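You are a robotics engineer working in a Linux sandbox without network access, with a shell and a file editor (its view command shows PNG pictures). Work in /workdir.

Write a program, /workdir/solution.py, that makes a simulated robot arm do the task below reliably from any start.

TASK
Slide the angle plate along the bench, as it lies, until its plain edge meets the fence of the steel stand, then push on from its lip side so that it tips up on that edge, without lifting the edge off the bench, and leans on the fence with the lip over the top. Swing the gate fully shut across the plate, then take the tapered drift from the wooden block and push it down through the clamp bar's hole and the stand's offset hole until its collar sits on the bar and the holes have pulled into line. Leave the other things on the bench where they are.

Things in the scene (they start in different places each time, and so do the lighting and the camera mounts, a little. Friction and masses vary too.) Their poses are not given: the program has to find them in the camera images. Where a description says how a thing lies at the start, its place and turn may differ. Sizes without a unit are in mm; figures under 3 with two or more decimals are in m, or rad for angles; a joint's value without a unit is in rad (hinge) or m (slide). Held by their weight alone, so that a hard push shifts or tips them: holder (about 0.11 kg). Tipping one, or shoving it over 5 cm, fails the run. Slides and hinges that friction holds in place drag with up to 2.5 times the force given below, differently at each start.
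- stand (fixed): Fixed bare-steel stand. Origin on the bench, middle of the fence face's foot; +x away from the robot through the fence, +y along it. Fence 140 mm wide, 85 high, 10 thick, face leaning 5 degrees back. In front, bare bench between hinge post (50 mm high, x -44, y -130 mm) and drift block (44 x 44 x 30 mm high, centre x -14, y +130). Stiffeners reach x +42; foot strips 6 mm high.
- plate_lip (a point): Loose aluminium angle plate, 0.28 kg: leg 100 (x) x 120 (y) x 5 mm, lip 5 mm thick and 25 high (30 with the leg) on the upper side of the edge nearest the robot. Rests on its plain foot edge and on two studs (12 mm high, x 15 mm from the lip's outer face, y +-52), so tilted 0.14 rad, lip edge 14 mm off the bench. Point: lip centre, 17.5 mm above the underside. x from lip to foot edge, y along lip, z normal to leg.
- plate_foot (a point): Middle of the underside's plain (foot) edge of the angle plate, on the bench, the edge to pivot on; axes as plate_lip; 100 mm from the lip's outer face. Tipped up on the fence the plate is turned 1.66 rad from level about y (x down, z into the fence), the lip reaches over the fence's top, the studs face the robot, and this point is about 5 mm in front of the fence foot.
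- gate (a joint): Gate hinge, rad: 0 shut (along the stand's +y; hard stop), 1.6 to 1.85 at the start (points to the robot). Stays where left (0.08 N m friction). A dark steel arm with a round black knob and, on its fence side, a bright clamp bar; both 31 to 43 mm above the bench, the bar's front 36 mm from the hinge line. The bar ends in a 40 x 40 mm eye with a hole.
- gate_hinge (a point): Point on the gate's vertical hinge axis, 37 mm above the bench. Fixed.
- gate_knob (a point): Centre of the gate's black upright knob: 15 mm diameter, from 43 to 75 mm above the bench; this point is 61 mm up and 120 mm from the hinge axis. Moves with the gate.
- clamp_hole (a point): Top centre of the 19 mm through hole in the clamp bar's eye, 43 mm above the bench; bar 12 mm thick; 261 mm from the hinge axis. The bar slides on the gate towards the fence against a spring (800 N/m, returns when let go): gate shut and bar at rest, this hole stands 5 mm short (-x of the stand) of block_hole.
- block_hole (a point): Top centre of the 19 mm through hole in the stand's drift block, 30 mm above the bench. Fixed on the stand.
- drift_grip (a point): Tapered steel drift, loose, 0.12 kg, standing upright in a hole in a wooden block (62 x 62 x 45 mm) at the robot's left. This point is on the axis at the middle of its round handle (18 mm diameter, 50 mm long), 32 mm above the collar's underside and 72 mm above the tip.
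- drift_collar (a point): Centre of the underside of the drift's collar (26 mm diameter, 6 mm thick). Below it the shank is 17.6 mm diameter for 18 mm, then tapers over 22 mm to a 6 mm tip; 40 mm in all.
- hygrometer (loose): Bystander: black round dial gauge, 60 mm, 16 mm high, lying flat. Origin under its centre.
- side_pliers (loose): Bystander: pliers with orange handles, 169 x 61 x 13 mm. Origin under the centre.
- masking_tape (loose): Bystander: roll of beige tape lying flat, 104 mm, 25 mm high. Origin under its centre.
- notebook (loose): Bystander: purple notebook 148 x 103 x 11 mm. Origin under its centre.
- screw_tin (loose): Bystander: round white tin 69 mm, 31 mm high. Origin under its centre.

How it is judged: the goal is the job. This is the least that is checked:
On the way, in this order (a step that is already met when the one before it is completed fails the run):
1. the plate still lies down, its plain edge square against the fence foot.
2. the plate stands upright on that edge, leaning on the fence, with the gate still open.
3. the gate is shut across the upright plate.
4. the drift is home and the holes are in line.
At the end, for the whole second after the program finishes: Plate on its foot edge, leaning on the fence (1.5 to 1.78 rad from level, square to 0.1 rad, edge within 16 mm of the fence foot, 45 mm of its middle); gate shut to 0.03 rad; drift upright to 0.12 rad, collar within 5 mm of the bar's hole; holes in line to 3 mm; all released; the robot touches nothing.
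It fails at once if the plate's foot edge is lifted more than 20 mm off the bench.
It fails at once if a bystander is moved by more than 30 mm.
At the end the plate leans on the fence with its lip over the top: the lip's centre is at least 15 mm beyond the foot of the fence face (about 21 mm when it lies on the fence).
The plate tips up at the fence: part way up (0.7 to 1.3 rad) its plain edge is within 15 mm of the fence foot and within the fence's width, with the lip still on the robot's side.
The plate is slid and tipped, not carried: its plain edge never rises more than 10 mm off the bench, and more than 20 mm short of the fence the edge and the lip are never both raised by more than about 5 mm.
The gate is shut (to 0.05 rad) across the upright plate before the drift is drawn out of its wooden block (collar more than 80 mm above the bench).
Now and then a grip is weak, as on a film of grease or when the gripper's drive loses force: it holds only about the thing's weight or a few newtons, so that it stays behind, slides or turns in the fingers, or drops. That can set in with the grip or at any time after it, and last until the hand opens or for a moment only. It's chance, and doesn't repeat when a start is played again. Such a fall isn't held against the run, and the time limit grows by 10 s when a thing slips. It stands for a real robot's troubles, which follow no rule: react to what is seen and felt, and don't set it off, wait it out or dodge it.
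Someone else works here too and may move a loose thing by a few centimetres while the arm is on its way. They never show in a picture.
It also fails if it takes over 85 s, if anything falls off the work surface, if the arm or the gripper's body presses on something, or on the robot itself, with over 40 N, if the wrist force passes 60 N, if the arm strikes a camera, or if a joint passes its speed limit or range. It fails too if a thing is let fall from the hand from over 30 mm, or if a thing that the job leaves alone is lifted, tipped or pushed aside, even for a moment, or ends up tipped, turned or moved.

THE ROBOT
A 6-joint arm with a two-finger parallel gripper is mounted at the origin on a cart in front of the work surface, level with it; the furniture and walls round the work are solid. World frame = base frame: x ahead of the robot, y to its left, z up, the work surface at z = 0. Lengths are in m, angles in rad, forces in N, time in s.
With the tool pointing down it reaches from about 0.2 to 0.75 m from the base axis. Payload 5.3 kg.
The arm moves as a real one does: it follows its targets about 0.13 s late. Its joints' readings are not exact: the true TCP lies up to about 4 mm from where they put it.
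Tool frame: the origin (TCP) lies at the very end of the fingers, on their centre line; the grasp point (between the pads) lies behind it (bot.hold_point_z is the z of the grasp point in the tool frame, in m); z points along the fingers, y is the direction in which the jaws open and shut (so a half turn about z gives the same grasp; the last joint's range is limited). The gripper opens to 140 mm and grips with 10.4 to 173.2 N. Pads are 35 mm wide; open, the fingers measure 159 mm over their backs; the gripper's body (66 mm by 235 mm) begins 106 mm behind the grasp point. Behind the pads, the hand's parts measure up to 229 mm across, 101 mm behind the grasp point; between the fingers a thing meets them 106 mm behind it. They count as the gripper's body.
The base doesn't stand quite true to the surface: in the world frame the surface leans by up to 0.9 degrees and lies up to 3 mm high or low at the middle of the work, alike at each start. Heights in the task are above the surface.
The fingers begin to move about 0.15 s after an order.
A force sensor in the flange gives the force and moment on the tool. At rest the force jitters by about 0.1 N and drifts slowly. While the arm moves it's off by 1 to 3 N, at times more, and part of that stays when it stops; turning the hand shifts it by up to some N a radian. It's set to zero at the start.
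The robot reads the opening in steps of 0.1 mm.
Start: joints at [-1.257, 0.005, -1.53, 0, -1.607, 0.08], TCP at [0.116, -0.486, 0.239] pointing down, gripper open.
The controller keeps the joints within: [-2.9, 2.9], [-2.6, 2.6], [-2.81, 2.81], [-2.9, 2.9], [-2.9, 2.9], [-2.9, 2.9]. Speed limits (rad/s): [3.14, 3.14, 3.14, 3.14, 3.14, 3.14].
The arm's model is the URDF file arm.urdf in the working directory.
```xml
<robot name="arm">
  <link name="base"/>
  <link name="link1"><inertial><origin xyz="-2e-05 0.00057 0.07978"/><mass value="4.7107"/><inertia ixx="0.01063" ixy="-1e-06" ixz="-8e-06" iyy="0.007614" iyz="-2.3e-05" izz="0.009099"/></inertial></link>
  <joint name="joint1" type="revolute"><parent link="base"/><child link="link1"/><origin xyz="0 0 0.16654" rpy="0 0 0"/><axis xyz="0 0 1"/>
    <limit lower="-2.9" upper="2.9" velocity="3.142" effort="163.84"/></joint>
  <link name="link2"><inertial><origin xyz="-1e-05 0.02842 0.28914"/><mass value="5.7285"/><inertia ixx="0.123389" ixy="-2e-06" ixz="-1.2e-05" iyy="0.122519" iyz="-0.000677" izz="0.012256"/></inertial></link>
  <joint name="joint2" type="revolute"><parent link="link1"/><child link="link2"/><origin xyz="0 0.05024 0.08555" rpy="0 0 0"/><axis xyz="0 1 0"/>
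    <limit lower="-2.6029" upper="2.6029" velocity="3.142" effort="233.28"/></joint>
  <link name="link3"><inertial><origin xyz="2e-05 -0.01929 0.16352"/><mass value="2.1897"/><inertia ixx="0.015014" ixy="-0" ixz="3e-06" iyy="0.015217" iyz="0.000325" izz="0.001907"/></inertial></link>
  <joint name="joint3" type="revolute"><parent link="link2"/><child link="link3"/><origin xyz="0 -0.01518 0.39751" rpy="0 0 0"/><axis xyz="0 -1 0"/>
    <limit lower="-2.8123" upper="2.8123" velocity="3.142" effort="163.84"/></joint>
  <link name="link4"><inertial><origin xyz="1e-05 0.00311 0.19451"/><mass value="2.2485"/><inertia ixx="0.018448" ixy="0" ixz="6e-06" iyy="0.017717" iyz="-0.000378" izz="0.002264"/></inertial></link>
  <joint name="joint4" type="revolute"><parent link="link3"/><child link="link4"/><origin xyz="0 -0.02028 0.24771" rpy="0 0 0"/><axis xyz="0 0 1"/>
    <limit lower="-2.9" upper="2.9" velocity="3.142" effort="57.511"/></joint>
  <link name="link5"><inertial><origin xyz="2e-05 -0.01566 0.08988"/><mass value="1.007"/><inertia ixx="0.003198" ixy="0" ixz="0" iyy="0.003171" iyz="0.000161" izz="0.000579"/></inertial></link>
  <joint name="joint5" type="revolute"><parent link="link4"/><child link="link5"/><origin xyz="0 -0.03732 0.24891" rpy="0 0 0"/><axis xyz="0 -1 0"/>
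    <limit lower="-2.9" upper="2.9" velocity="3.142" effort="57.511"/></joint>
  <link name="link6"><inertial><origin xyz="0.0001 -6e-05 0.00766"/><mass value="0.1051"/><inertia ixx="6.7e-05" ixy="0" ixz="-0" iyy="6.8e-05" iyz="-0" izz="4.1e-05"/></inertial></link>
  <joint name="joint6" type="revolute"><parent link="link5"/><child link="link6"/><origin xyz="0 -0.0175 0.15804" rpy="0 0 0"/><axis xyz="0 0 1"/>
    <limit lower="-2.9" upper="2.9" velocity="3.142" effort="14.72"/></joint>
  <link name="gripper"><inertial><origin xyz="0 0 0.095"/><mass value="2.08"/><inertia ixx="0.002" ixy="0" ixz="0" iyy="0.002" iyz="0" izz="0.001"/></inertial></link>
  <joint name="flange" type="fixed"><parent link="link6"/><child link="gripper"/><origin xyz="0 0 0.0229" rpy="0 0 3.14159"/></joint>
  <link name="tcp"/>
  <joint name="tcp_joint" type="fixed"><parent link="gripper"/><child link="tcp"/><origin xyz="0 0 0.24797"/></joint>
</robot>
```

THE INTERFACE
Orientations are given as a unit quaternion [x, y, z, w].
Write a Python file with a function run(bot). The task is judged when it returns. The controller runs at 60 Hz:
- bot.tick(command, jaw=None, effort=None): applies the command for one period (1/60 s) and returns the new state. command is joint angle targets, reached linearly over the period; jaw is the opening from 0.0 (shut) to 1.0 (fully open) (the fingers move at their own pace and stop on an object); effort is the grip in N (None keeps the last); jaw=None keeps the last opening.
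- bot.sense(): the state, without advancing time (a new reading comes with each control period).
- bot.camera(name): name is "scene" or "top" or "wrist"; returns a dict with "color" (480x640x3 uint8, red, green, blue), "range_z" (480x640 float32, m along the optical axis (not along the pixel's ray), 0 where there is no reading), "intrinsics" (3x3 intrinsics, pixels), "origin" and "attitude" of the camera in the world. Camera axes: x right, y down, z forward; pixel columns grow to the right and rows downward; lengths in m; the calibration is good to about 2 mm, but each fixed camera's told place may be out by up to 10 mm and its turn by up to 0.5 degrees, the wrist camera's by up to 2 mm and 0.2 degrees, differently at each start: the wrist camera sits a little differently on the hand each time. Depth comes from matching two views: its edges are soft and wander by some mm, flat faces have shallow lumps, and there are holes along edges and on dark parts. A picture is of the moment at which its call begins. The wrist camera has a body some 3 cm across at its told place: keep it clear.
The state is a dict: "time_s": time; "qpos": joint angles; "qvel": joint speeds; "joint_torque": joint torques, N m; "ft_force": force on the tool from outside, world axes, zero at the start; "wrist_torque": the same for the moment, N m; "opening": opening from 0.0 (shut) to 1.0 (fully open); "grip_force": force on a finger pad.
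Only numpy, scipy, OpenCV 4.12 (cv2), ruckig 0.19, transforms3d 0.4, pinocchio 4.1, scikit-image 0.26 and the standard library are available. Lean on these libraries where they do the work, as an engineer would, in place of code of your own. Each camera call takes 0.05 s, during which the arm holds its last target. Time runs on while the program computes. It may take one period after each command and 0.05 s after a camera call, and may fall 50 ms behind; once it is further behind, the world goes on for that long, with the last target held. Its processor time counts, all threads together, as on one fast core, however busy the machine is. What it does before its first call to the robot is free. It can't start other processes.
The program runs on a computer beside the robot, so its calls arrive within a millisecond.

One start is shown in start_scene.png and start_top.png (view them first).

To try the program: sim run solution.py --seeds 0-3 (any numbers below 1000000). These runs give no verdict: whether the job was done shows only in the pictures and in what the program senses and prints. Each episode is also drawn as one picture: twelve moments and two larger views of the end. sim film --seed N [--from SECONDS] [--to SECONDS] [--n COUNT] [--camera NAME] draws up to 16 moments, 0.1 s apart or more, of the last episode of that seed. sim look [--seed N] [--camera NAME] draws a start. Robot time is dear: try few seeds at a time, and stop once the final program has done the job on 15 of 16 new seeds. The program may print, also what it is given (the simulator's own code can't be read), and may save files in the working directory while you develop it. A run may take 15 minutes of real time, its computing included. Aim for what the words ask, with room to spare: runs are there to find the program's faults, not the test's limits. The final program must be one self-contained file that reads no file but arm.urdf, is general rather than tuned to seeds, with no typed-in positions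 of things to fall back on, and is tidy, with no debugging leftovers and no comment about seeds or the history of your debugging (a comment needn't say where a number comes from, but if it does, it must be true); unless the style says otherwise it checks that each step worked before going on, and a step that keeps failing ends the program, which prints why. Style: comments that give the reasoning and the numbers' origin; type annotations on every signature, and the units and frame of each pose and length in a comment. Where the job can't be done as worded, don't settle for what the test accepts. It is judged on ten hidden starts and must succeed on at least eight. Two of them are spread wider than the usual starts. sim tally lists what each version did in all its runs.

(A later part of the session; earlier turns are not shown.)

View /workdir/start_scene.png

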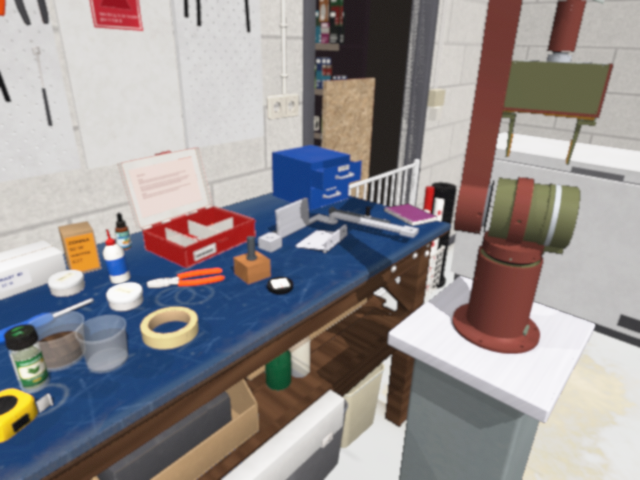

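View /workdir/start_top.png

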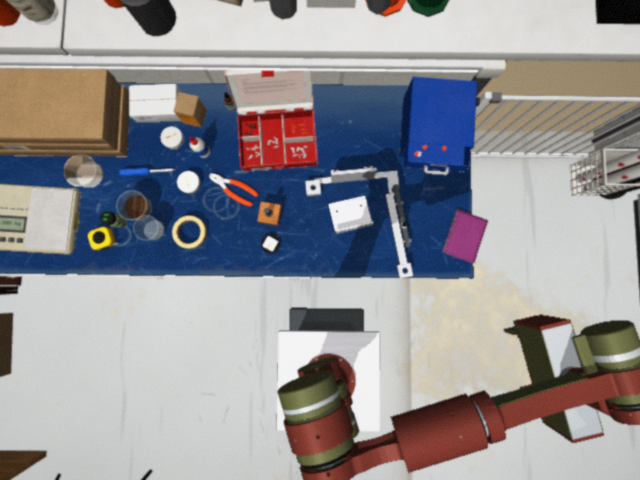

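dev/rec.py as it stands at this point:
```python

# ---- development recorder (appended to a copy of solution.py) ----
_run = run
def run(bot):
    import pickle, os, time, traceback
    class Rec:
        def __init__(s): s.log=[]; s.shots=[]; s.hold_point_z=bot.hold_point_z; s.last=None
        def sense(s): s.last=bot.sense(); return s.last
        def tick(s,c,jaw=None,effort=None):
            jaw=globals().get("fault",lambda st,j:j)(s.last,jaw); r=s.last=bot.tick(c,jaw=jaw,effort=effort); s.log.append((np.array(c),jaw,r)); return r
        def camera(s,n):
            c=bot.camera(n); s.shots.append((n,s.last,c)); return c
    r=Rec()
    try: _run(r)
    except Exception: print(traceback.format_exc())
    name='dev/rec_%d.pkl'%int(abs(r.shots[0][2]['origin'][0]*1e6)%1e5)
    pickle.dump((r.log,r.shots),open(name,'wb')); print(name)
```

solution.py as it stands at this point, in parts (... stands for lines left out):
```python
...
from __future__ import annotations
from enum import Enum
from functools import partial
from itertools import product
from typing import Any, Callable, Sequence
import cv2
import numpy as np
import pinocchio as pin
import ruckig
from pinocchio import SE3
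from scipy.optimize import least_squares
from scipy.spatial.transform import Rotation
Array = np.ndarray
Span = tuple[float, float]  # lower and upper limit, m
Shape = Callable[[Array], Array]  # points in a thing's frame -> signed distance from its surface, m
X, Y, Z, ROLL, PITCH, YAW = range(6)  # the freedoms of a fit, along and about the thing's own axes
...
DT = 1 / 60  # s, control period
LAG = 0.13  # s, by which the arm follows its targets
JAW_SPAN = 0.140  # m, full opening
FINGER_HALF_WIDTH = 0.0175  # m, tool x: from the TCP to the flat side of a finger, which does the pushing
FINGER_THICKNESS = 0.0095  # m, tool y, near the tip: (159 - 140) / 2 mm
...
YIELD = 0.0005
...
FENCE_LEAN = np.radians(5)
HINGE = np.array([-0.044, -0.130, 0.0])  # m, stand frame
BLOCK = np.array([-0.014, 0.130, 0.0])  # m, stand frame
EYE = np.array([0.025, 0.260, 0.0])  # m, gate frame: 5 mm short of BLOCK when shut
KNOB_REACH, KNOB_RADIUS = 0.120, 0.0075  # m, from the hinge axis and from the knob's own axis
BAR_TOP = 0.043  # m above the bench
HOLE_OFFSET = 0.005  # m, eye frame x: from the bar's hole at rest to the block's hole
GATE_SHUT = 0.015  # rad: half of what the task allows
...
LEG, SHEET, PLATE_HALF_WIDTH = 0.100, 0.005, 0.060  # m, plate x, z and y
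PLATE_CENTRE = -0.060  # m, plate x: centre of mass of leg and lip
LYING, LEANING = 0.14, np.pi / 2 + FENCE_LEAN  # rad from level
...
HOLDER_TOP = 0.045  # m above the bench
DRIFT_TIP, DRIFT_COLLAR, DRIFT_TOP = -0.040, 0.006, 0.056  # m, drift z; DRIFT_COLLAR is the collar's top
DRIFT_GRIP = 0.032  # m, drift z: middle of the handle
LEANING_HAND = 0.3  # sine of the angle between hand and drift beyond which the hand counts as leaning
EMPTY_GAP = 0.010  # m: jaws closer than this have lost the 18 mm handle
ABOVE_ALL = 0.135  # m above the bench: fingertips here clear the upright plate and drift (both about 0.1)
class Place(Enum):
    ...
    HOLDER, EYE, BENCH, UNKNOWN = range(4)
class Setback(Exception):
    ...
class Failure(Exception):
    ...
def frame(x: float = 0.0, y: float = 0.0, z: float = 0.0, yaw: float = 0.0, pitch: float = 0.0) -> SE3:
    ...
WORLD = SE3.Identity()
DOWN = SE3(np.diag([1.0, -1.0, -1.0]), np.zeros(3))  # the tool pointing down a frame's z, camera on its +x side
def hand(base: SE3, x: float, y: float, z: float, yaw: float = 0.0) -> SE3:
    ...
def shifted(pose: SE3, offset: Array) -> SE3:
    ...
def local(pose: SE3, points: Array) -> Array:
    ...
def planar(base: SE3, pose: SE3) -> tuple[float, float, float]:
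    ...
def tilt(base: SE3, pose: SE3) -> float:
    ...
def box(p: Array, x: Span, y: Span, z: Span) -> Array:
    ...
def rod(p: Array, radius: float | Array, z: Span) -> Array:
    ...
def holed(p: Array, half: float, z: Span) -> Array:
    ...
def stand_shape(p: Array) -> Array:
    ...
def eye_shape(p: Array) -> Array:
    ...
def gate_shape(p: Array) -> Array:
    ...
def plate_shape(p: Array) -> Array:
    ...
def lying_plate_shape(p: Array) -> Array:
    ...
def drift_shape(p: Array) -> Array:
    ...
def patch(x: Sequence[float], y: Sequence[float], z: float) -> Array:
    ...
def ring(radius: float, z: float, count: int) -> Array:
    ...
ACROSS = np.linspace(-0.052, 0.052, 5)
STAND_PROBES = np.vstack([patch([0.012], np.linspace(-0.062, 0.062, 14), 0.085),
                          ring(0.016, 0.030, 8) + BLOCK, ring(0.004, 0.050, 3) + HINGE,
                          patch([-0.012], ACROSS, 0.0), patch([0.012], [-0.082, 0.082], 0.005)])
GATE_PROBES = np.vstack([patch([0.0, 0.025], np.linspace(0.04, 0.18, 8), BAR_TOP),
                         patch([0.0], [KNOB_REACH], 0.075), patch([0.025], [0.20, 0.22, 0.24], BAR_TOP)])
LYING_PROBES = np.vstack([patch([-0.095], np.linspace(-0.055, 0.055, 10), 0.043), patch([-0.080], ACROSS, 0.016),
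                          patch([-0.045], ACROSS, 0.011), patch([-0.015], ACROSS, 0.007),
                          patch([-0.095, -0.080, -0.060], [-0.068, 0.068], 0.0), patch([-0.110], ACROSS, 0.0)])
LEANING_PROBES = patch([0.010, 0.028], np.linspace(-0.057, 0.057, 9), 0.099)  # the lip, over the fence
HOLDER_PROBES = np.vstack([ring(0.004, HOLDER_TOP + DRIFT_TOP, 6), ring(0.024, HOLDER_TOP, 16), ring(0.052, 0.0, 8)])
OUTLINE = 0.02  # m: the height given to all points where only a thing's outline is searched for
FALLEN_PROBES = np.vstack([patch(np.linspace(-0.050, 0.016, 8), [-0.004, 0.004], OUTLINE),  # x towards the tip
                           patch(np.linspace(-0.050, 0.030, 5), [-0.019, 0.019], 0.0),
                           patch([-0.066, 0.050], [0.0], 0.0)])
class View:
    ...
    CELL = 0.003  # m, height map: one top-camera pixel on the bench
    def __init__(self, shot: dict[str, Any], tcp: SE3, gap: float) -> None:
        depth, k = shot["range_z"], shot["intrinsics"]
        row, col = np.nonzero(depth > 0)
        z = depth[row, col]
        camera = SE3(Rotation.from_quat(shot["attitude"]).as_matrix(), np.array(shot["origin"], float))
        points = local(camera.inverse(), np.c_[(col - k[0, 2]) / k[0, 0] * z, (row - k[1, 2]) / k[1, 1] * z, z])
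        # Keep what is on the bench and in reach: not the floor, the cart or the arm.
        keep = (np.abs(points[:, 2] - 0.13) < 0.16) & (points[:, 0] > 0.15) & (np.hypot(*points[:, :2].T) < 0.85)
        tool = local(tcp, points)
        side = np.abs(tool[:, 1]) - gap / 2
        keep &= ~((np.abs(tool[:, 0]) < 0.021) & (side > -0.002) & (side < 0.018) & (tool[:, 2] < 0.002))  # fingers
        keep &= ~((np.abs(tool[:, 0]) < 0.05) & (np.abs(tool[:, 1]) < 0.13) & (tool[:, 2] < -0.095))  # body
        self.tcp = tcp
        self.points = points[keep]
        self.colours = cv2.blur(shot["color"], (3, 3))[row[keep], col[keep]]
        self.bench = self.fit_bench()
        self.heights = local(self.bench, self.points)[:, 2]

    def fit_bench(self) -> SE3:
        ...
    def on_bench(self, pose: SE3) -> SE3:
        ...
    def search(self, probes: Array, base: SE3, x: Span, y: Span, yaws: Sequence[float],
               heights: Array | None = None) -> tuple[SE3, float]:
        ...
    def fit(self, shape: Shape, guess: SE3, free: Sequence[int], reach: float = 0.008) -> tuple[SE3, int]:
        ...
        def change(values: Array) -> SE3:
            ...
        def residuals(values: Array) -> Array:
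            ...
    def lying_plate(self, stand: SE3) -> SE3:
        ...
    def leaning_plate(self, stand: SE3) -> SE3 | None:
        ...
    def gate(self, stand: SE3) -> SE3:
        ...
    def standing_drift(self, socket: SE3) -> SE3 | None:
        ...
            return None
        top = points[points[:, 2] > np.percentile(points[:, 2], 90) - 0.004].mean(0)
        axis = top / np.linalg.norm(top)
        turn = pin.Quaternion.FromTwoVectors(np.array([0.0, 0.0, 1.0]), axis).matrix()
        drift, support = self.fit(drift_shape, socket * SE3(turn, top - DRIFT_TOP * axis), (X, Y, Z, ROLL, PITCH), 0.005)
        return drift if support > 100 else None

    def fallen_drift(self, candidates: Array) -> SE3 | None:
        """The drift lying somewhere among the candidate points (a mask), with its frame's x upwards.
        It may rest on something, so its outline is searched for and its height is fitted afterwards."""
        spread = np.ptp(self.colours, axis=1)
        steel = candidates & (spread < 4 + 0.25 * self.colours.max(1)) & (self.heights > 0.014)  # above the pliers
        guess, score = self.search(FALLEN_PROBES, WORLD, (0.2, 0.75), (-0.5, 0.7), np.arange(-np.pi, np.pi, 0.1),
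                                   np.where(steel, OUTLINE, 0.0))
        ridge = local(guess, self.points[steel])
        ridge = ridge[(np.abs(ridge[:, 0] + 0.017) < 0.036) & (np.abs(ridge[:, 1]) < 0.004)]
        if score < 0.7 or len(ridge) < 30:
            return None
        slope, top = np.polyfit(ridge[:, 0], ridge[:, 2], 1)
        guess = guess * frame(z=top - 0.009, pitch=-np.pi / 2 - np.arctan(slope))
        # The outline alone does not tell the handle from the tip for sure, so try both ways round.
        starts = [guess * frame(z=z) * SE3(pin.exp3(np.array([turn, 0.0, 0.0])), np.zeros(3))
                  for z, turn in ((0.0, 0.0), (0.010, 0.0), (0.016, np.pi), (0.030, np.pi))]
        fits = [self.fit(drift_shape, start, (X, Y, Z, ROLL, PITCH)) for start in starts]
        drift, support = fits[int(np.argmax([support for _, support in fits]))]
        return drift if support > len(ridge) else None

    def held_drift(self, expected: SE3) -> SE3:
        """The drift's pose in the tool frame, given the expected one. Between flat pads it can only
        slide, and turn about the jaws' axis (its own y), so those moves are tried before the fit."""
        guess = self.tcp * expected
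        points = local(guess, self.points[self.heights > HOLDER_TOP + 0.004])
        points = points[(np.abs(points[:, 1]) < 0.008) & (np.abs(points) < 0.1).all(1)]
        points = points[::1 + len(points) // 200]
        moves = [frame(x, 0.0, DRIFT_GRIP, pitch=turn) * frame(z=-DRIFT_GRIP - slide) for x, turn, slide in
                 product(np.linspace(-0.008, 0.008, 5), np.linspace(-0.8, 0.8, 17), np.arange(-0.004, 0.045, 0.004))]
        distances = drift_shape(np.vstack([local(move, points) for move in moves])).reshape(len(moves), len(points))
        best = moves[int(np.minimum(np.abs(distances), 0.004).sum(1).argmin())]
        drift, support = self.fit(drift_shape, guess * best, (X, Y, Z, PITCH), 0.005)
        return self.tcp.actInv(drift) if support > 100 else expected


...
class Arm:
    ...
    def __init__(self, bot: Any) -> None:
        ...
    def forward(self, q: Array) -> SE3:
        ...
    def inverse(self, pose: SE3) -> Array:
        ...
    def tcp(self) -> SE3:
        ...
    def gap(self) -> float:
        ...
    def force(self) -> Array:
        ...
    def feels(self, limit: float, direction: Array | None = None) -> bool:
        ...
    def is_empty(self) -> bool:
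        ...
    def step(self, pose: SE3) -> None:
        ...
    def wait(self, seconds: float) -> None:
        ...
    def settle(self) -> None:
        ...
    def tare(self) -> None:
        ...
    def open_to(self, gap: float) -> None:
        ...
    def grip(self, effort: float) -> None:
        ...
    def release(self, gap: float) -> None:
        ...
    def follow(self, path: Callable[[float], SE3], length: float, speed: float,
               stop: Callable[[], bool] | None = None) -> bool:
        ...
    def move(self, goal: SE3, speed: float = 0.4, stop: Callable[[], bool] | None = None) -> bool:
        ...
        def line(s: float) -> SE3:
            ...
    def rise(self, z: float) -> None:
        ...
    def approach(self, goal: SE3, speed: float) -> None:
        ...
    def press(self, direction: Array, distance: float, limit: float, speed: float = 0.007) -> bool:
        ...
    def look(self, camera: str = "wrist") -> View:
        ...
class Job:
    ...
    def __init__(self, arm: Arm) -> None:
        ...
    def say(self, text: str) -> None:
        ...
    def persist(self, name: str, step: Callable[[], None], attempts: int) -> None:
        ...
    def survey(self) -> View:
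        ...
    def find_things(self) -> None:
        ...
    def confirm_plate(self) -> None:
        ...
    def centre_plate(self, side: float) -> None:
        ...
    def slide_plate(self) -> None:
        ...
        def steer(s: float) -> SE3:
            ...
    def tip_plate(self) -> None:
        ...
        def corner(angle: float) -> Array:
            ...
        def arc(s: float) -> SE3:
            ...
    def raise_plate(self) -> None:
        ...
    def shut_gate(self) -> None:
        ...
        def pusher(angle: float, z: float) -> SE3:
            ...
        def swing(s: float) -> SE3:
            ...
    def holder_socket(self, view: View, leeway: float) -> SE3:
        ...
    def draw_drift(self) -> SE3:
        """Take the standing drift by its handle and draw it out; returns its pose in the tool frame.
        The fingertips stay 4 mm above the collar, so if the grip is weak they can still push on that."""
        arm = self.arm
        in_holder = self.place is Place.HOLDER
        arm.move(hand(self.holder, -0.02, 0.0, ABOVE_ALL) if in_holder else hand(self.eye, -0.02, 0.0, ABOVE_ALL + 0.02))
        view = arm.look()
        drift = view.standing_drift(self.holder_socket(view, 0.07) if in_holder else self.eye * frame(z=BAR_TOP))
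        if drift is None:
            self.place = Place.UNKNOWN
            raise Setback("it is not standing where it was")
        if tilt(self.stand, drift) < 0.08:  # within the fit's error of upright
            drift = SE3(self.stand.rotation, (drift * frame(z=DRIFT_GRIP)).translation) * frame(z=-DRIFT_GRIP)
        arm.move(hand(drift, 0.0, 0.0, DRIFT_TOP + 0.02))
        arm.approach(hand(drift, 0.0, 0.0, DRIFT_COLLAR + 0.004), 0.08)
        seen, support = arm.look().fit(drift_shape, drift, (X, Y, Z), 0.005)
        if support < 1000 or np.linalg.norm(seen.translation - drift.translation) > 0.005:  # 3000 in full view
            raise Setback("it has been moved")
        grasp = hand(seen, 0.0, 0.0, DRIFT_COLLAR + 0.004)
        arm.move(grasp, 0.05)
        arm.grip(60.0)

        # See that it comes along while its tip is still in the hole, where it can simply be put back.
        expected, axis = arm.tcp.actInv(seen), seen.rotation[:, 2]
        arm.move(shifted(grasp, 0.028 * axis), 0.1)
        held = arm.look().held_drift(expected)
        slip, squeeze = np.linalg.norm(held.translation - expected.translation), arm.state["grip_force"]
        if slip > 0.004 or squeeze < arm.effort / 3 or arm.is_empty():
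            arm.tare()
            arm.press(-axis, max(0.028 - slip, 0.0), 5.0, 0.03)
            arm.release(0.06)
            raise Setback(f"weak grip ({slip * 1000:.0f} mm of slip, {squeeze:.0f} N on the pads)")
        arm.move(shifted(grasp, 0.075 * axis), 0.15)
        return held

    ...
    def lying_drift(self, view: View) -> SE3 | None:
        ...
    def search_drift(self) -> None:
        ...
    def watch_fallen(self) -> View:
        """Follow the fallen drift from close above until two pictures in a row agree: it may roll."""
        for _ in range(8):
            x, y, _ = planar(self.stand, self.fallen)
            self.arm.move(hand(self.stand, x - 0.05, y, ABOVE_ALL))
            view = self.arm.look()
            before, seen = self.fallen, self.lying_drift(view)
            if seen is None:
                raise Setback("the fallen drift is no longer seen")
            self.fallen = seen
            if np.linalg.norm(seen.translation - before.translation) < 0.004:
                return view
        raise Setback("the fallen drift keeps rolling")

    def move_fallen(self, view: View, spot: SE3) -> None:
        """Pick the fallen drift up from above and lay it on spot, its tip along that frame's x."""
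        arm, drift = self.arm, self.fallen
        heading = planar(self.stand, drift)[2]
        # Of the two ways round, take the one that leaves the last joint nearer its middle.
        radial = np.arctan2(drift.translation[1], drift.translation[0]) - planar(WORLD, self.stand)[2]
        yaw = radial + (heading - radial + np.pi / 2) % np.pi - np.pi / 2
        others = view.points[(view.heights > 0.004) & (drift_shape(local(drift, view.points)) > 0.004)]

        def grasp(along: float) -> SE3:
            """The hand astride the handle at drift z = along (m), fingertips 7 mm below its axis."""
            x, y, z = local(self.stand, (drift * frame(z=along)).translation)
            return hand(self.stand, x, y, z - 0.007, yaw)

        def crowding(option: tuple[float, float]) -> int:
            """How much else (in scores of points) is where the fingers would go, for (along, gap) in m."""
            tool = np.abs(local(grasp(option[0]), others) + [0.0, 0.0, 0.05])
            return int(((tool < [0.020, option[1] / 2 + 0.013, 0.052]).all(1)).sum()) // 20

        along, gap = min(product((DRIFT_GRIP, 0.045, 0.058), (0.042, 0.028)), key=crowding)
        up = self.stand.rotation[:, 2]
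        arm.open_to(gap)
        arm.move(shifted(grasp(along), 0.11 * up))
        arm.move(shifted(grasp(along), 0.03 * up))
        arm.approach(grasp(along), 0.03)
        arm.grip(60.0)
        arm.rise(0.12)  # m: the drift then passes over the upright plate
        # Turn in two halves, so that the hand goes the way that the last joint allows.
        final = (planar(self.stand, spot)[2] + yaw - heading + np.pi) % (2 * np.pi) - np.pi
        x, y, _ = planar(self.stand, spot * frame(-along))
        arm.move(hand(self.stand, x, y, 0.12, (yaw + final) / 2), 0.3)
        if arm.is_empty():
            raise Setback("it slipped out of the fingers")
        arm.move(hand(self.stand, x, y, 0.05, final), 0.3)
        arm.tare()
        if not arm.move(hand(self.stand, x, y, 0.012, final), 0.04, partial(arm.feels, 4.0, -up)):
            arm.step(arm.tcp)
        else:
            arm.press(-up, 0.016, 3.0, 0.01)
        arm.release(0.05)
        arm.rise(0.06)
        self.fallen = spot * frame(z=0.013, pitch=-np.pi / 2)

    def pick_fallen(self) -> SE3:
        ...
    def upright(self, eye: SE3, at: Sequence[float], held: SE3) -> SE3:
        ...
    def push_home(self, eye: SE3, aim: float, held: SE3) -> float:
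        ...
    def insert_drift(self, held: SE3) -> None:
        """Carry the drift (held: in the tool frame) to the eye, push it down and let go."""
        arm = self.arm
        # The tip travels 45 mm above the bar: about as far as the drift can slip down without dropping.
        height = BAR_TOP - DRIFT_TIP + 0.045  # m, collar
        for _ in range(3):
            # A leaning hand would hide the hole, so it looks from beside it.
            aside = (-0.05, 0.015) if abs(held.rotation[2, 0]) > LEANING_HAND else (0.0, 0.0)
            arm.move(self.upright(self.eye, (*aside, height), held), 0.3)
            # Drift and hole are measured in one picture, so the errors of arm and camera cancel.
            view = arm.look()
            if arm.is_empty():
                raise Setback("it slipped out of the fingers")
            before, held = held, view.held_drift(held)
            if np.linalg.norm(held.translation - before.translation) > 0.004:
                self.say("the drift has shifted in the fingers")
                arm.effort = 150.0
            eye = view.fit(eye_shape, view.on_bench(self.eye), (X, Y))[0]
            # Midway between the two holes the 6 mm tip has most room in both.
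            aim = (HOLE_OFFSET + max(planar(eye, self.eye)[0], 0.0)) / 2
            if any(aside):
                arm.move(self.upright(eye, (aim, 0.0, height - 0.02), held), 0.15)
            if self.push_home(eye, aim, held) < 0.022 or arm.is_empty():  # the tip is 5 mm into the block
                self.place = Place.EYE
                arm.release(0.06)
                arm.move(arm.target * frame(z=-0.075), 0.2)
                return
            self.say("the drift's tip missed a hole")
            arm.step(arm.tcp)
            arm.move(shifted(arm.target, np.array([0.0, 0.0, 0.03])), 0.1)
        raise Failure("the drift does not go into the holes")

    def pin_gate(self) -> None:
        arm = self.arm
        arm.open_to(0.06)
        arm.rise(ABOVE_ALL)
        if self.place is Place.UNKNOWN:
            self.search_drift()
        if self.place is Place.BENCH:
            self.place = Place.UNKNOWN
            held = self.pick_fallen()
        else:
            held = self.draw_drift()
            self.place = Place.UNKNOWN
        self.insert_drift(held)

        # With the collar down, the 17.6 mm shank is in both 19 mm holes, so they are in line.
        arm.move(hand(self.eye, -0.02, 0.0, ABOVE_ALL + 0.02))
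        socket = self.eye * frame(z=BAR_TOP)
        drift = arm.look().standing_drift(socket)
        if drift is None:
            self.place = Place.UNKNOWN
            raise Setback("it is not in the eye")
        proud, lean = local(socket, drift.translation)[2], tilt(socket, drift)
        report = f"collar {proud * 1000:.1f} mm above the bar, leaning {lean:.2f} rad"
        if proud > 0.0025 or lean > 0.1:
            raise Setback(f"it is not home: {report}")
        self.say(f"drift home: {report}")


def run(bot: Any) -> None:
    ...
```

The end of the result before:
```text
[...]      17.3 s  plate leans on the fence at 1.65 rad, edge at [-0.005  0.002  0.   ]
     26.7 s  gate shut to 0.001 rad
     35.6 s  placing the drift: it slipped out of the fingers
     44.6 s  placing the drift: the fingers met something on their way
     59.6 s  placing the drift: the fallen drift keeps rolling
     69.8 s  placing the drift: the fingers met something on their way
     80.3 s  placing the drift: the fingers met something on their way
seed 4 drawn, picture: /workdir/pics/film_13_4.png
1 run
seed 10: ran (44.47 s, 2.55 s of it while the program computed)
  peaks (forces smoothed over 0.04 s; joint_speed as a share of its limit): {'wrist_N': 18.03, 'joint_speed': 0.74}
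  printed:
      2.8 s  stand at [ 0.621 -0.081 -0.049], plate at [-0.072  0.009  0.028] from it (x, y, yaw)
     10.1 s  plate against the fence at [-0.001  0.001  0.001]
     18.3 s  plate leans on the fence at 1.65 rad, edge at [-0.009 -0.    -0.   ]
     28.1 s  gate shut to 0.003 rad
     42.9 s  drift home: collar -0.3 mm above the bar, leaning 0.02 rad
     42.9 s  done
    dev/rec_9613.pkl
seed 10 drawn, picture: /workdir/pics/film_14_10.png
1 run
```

```bash
cd /workdir; sim film --seed 4 --from 32 --to 62 --n 16 --camera wrist; ls -t pics | head -3
```

View /workdir/pics/film_13_4.png

```text
picture: /workdir/pics/part_1_4.png
part_1_4.png
film_14_10.png
film_13_4.png
```

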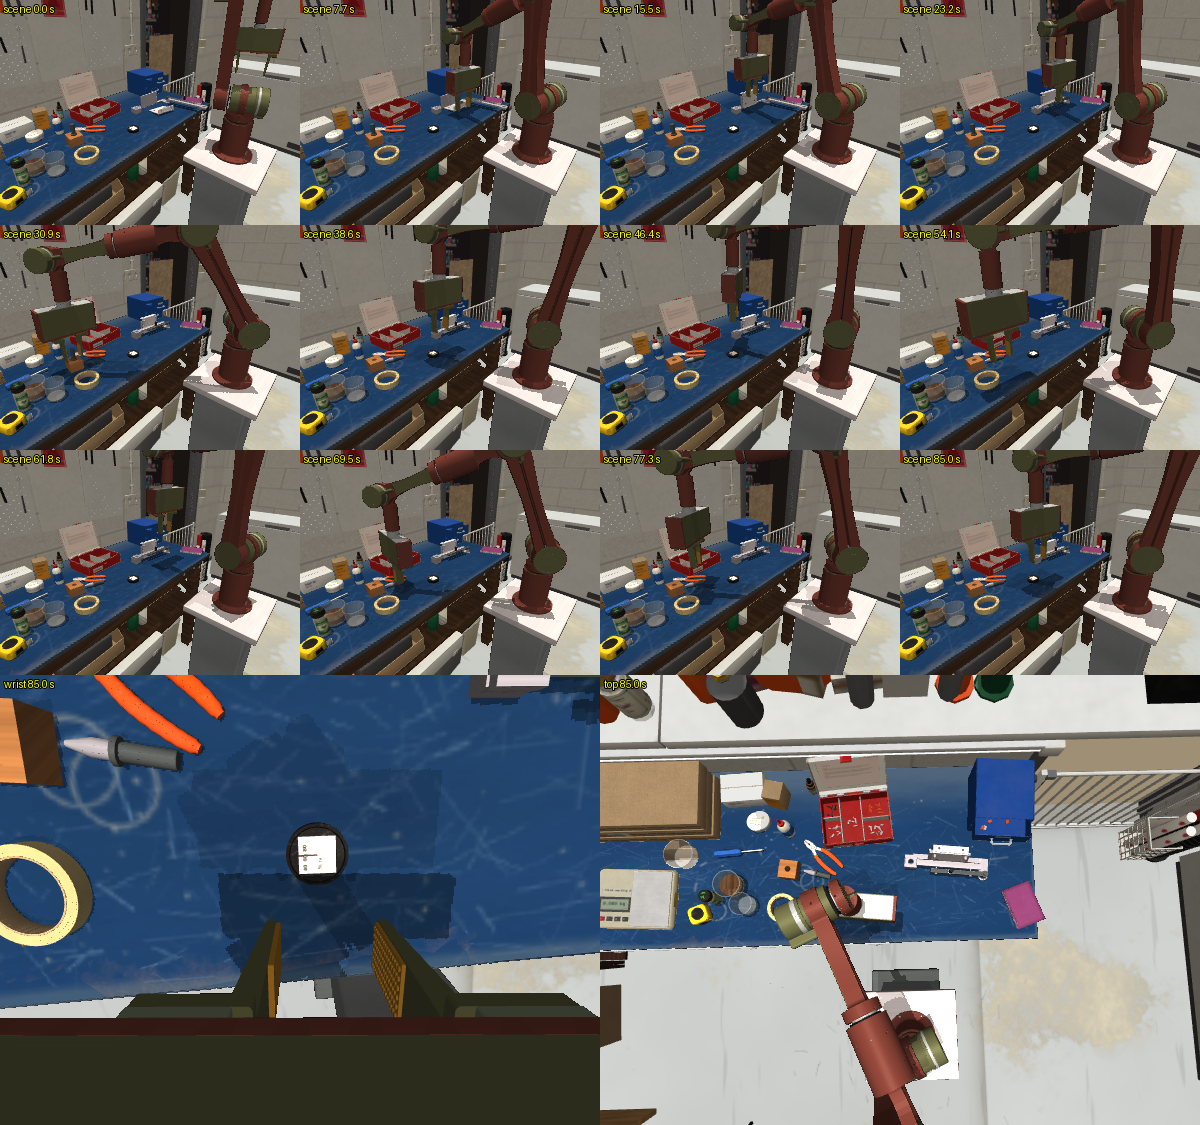

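View /workdir/pics/part_1_4.png

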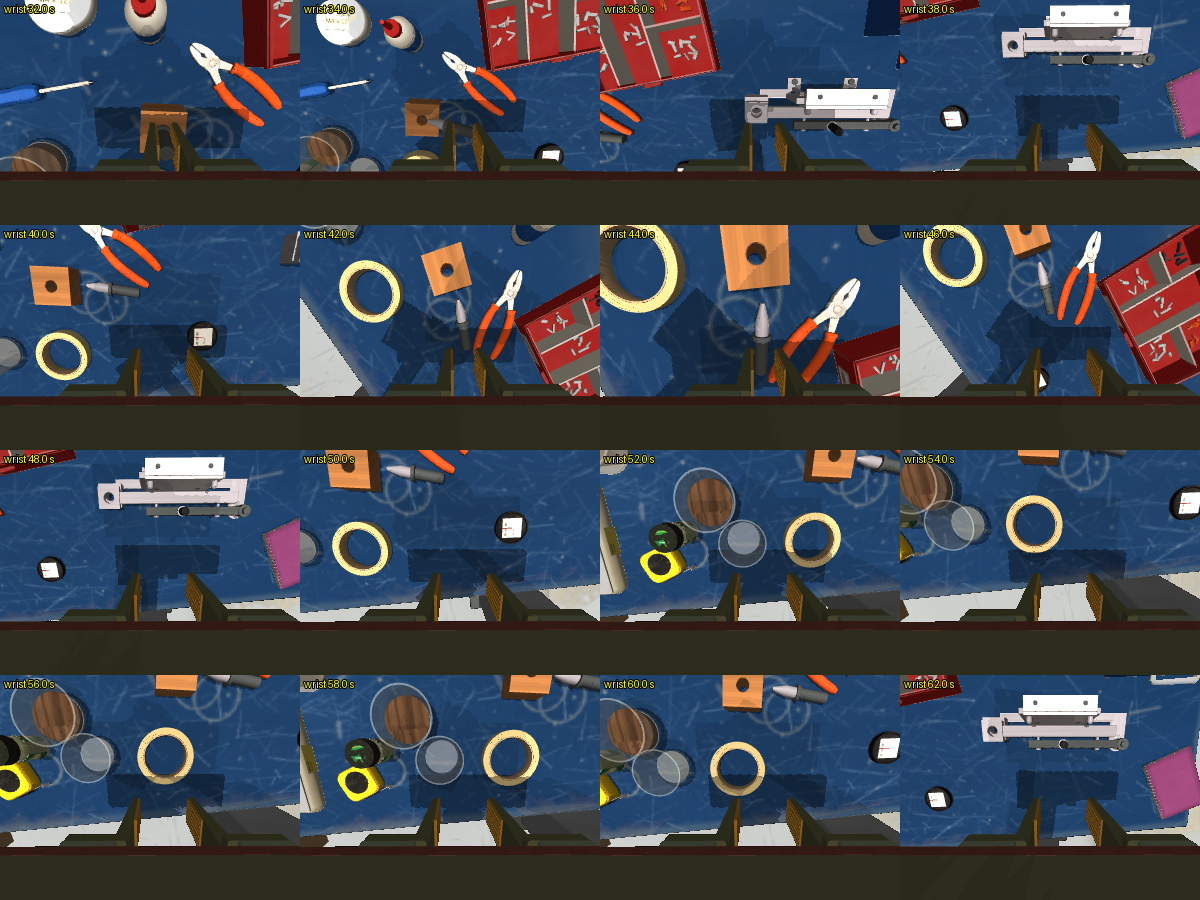

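```bash
cd /workdir; python3 - <<'EOF'
s=open('solution.py').read()
old=s[s.index("    def fallen_drift(self"):s.index("    def held_drift(self")]
new='''    def shows_lying_drift(self, drift: SE3) -> bool:
        """Whether the points along the top of a lying drift follow its profile from handle to taper.
        Any ridge of about the right height (a roll of tape) can pass for the handle, but not for all of it."""
        points = local(drift, self.points[self.heights > 0.003])
        points = points[(np.abs(points[:, 1]) < 0.004) & (np.abs(points[:, 0]) < 0.03)]
        close = np.abs(drift_shape(points)) < 0.0015
        edges = [-0.034, -0.026, -0.018, -0.008, 0.0, DRIFT_COLLAR, 0.018, 0.030, 0.042, 0.054]  # m, drift z
        agreeing, total = np.histogram(points[close, 2], edges)[0], np.histogram(points[:, 2], edges)[0]
        return bool(((total >= 5) & (agreeing > 0.5 * total)).all())

    def fallen_drift(self, candidates: Array) -> SE3 | None:
        """The drift lying somewhere among the candidate points (a mask), with its frame's x upwards.
        It may rest on something, so its outline is searched for and its height is fitted afterwards."""
        grey = np.ptp(self.colours, axis=1) < 4 + 0.25 * self.colours.max(1)
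        steel = candidates & grey & (self.heights > 0.014) & (self.heights < 0.08)  # m: the pliers are 13 mm high
        end_for_end = SE3(pin.exp3(np.array([np.pi, 0.0, 0.0])), np.zeros(3))
        for _ in range(4):
            if steel.sum() < 100:
                break
            low, high = self.points[steel].min(0), self.points[steel].max(0)
            outline, score = self.search(FALLEN_PROBES, WORLD, (low[0], high[0]), (low[1], high[1]),
                                         np.arange(-np.pi, np.pi, 0.15), np.where(steel, OUTLINE, 0.0))
            points = local(outline, self.points)
            along = np.abs(points[:, 0] + 0.017)  # m from the middle of the probes
            ridge = points[steel & (along < 0.036) & (np.abs(points[:, 1]) < 0.004)]
            if score < 0.65 or len(ridge) < 30:
                break
            slope, top = np.polyfit(ridge[:, 0], ridge[:, 2], 1)
            guess = outline * frame(z=top - 0.009, pitch=-np.pi / 2 - np.arctan(slope))
            # The outline does not tell the handle from the tip for sure, so try both ways round.
            for start in (guess, guess * frame(z=0.028) * end_for_end, guess * frame(z=0.008),
                          guess * frame(z=0.018) * end_for_end):
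                drift = self.fit(drift_shape, start, (X, Y, Z, ROLL, PITCH))[0]
                if self.shows_lying_drift(drift):
                    return drift
            steel &= (along > 0.05) | (np.abs(points[:, 1]) > 0.02)
        return None

'''
s=s.replace(old,new)
old=s[s.index("        def grasp(along: float)"):s.index("        arm.grip(60.0)\n        arm.rise(0.12)")]
new='''        def grasp(along: float) -> SE3:
            """The hand astride the drift at its z = along (m), fingertips 7 mm below its axis."""
            x, y, z = local(self.stand, (drift * frame(z=along)).translation)
            return hand(self.stand, x, y, z - 0.007, yaw)

        def crowding(option: tuple[float, float]) -> int:
            """The points of other things, in tens, within 3 mm of the fingers for (along, gap), both m."""
            tool = np.abs(local(grasp(option[0]), others) + [0.0, 0.0, 0.05])
            room = [FINGER_HALF_WIDTH + 0.003, option[1] / 2 + FINGER_THICKNESS + 0.003, 0.053]
            return int((tool < room).all(1).sum()) // 10

        # In order of preference: the handle, the 26 mm collar, then the same with less room to spare.
        along, gap = min([(0.028, 0.040), (0.045, 0.040), (0.008, 0.046), (-0.006, 0.046), (0.028, 0.026),
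                          (0.045, 0.026), (0.060, 0.026), (0.008, 0.033), (-0.010, 0.033)], key=crowding)
        up = self.stand.rotation[:, 2]
        arm.open_to(gap)
        arm.move(shifted(grasp(along), 0.11 * up))
        arm.move(shifted(grasp(along), 0.03 * up))
        arm.approach(grasp(along), 0.03)
'''
s=s.replace(old,new)
s=s.replace('''        others = view.points[(view.heights > 0.004) & (drift_shape(local(drift, view.points)) > 0.004)]
''','''        # Soft depth edges trail grey points off the drift's sides; those are not obstacles.
        distance = drift_shape(local(drift, view.points))
        others = view.points[(view.heights > 0.005) & (distance > np.where(view.grey, 0.008, 0.003))]
''')
s=s.replace('''        grey = np.ptp(self.colours, axis=1) < 4 + 0.25 * self.colours.max(1)
        steel = candidates & grey &''','''        steel = candidates & self.grey &''')
s=s.replace('''        self.colours = cv2.blur(shot["color"], (3, 3))[row[keep], col[keep]]
''','''        # The drift's saturation measured under 40 of 255; beige and orange things are mostly over 80.
        self.grey = cv2.cvtColor(cv2.blur(shot["color"], (3, 3)), cv2.COLOR_RGB2HSV)[row[keep], col[keep], 1] < 70
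''')
s=s.replace('''            if seen is None:
                raise Setback("the fallen drift is no longer seen")''','''            if seen is None:
                self.place = Place.UNKNOWN
                raise Setback("the fallen drift is no longer seen")''')
s=s.replace('''        if self.place is Place.BENCH:
            self.place = Place.UNKNOWN
            held = self.pick_fallen()
        else:
            held = self.draw_drift()
            self.place = Place.UNKNOWN
''','''        held = self.pick_fallen() if self.place is Place.BENCH else self.draw_drift()
        self.place = Place.UNKNOWN
''')
s=s.replace('''        if arm.is_empty():
            raise Setback("it slipped out of the fingers")
        arm.move(hand(self.stand, x, y, 0.05, final), 0.3)
        arm.tare()
        if not arm.move(hand(self.stand, x, y, 0.012, final), 0.04, partial(arm.feels, 4.0, -up)):
            arm.step(arm.tcp)
        else:
            arm.press(-up, 0.016, 3.0, 0.01)
''','''        arm.move(hand(self.stand, x, y, 0.05, final), 0.3)
        arm.tare()
        if arm.is_empty():
            self.place = Place.UNKNOWN
            raise Setback("it slipped out of the fingers")
        if arm.move(hand(self.stand, x, y, 0.012, final), 0.04, partial(arm.feels, 4.0, -up)):
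            arm.press(-up, 0.016, 3.0, 0.01)
''')
open('solution.py','w').write(s)
r=open('dev/rec.py').read()
r=r.replace("s.log.append((np.array(c),jaw,r)); return r","s.log.append((np.array(c),jaw,r))\n            if r['time_s']>84: raise RuntimeError('late')\n            return r")
open('dev/rec.py','w').write(r)
EOF
cat > dev/t4.py <<'EOF'
import sys,pickle,time,glob; sys.path.insert(0,'.')
from solution import *
np.set_printoptions(precision=3,suppress=True,linewidth=200)
for f in sys.argv[1:]:
    log,shots=pickle.load(open(f,'rb'))
    class B:
        def sense(s): return log[0][2]
    arm=Arm(B()); j=Job(arm)
    V=lambda i:View(shots[i][2],arm.forward(shots[i][1]['qpos']),shots[i][1]['opening']*.14)
    st,_=V(0).search(STAND_PROBES, WORLD, (0.3, 0.75), (-0.45, 0.35), np.arange(-0.6, 0.61, 0.05))
    v=V(1); g,_=v.search(STAND_PROBES,st,(-.036,.036),(-.036,.036),np.arange(-.09,.1,.03)); j.stand=v.fit(stand_shape,g,(X,Y,YAW))[0]
    j.plate=j.stand*frame(-SHEET,pitch=LEANING)
    for i in range(len(shots)):
        if shots[i][1]['time_s']<25: continue
        v=V(i); t=time.time(); d=j.lying_drift(v)
        print(f,'%.1f'%shots[i][1]['time_s'],None if d is None else (d.translation,d.rotation[:,2]),'%.2f s'%(time.time()-t))
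EOF
OPENBLAS_NUM_THREADS=1 python3 dev/t4.py dev/rec_96839.pkl dev/rec_21069.pkl dev/rec_7788.pkl
```

```text
dev/rec_96839.pkl 27.0 None 0.35 s
dev/rec_96839.pkl 28.9 None 1.03 s
dev/rec_96839.pkl 30.9 None 0.98 s
dev/rec_96839.pkl 32.5 None 1.05 s
dev/rec_96839.pkl 35.1 (array([ 0.701, -0.014,  0.018]), array([-0.981,  0.191,  0.035])) 0.41 s
dev/rec_96839.pkl 38.2 (array([ 0.694, -0.008,  0.018]), array([ 0.987, -0.146, -0.068])) 0.16 s
dev/rec_96839.pkl 39.5 None 0.88 s
dev/rec_96839.pkl 41.0 (array([ 0.694, -0.008,  0.018]), array([ 0.987, -0.145, -0.072])) 0.18 s
dev/rec_96839.pkl 42.1 (array([ 0.694, -0.008,  0.018]), array([ 0.986, -0.15 , -0.069])) 0.17 s
dev/rec_96839.pkl 55.0 (array([ 0.499, -0.106,  0.016]), array([-0.446, -0.891, -0.087])) 0.25 s
dev/rec_96839.pkl 63.5 None 0.36 s
dev/rec_96839.pkl 71.0 None 1.25 s
dev/rec_21069.pkl 27.2 None 1.45 s
dev/rec_21069.pkl 29.5 None 1.77 s
dev/rec_21069.pkl 31.5 None 0.63 s
dev/rec_21069.pkl 33.7 None 1.14 s
dev/rec_21069.pkl 35.9 None 0.87 s
dev/rec_21069.pkl 42.2 None 0.95 s
dev/rec_7788.pkl 28.2 None 0.78 s
dev/rec_7788.pkl 30.5 None 0.80 s
dev/rec_7788.pkl 32.4 None 0.92 s
dev/rec_7788.pkl 34.5 None 0.90 s
dev/rec_7788.pkl 36.8 None 0.83 s
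dev/rec_7788.pkl 43.0 None 0.99 s
```

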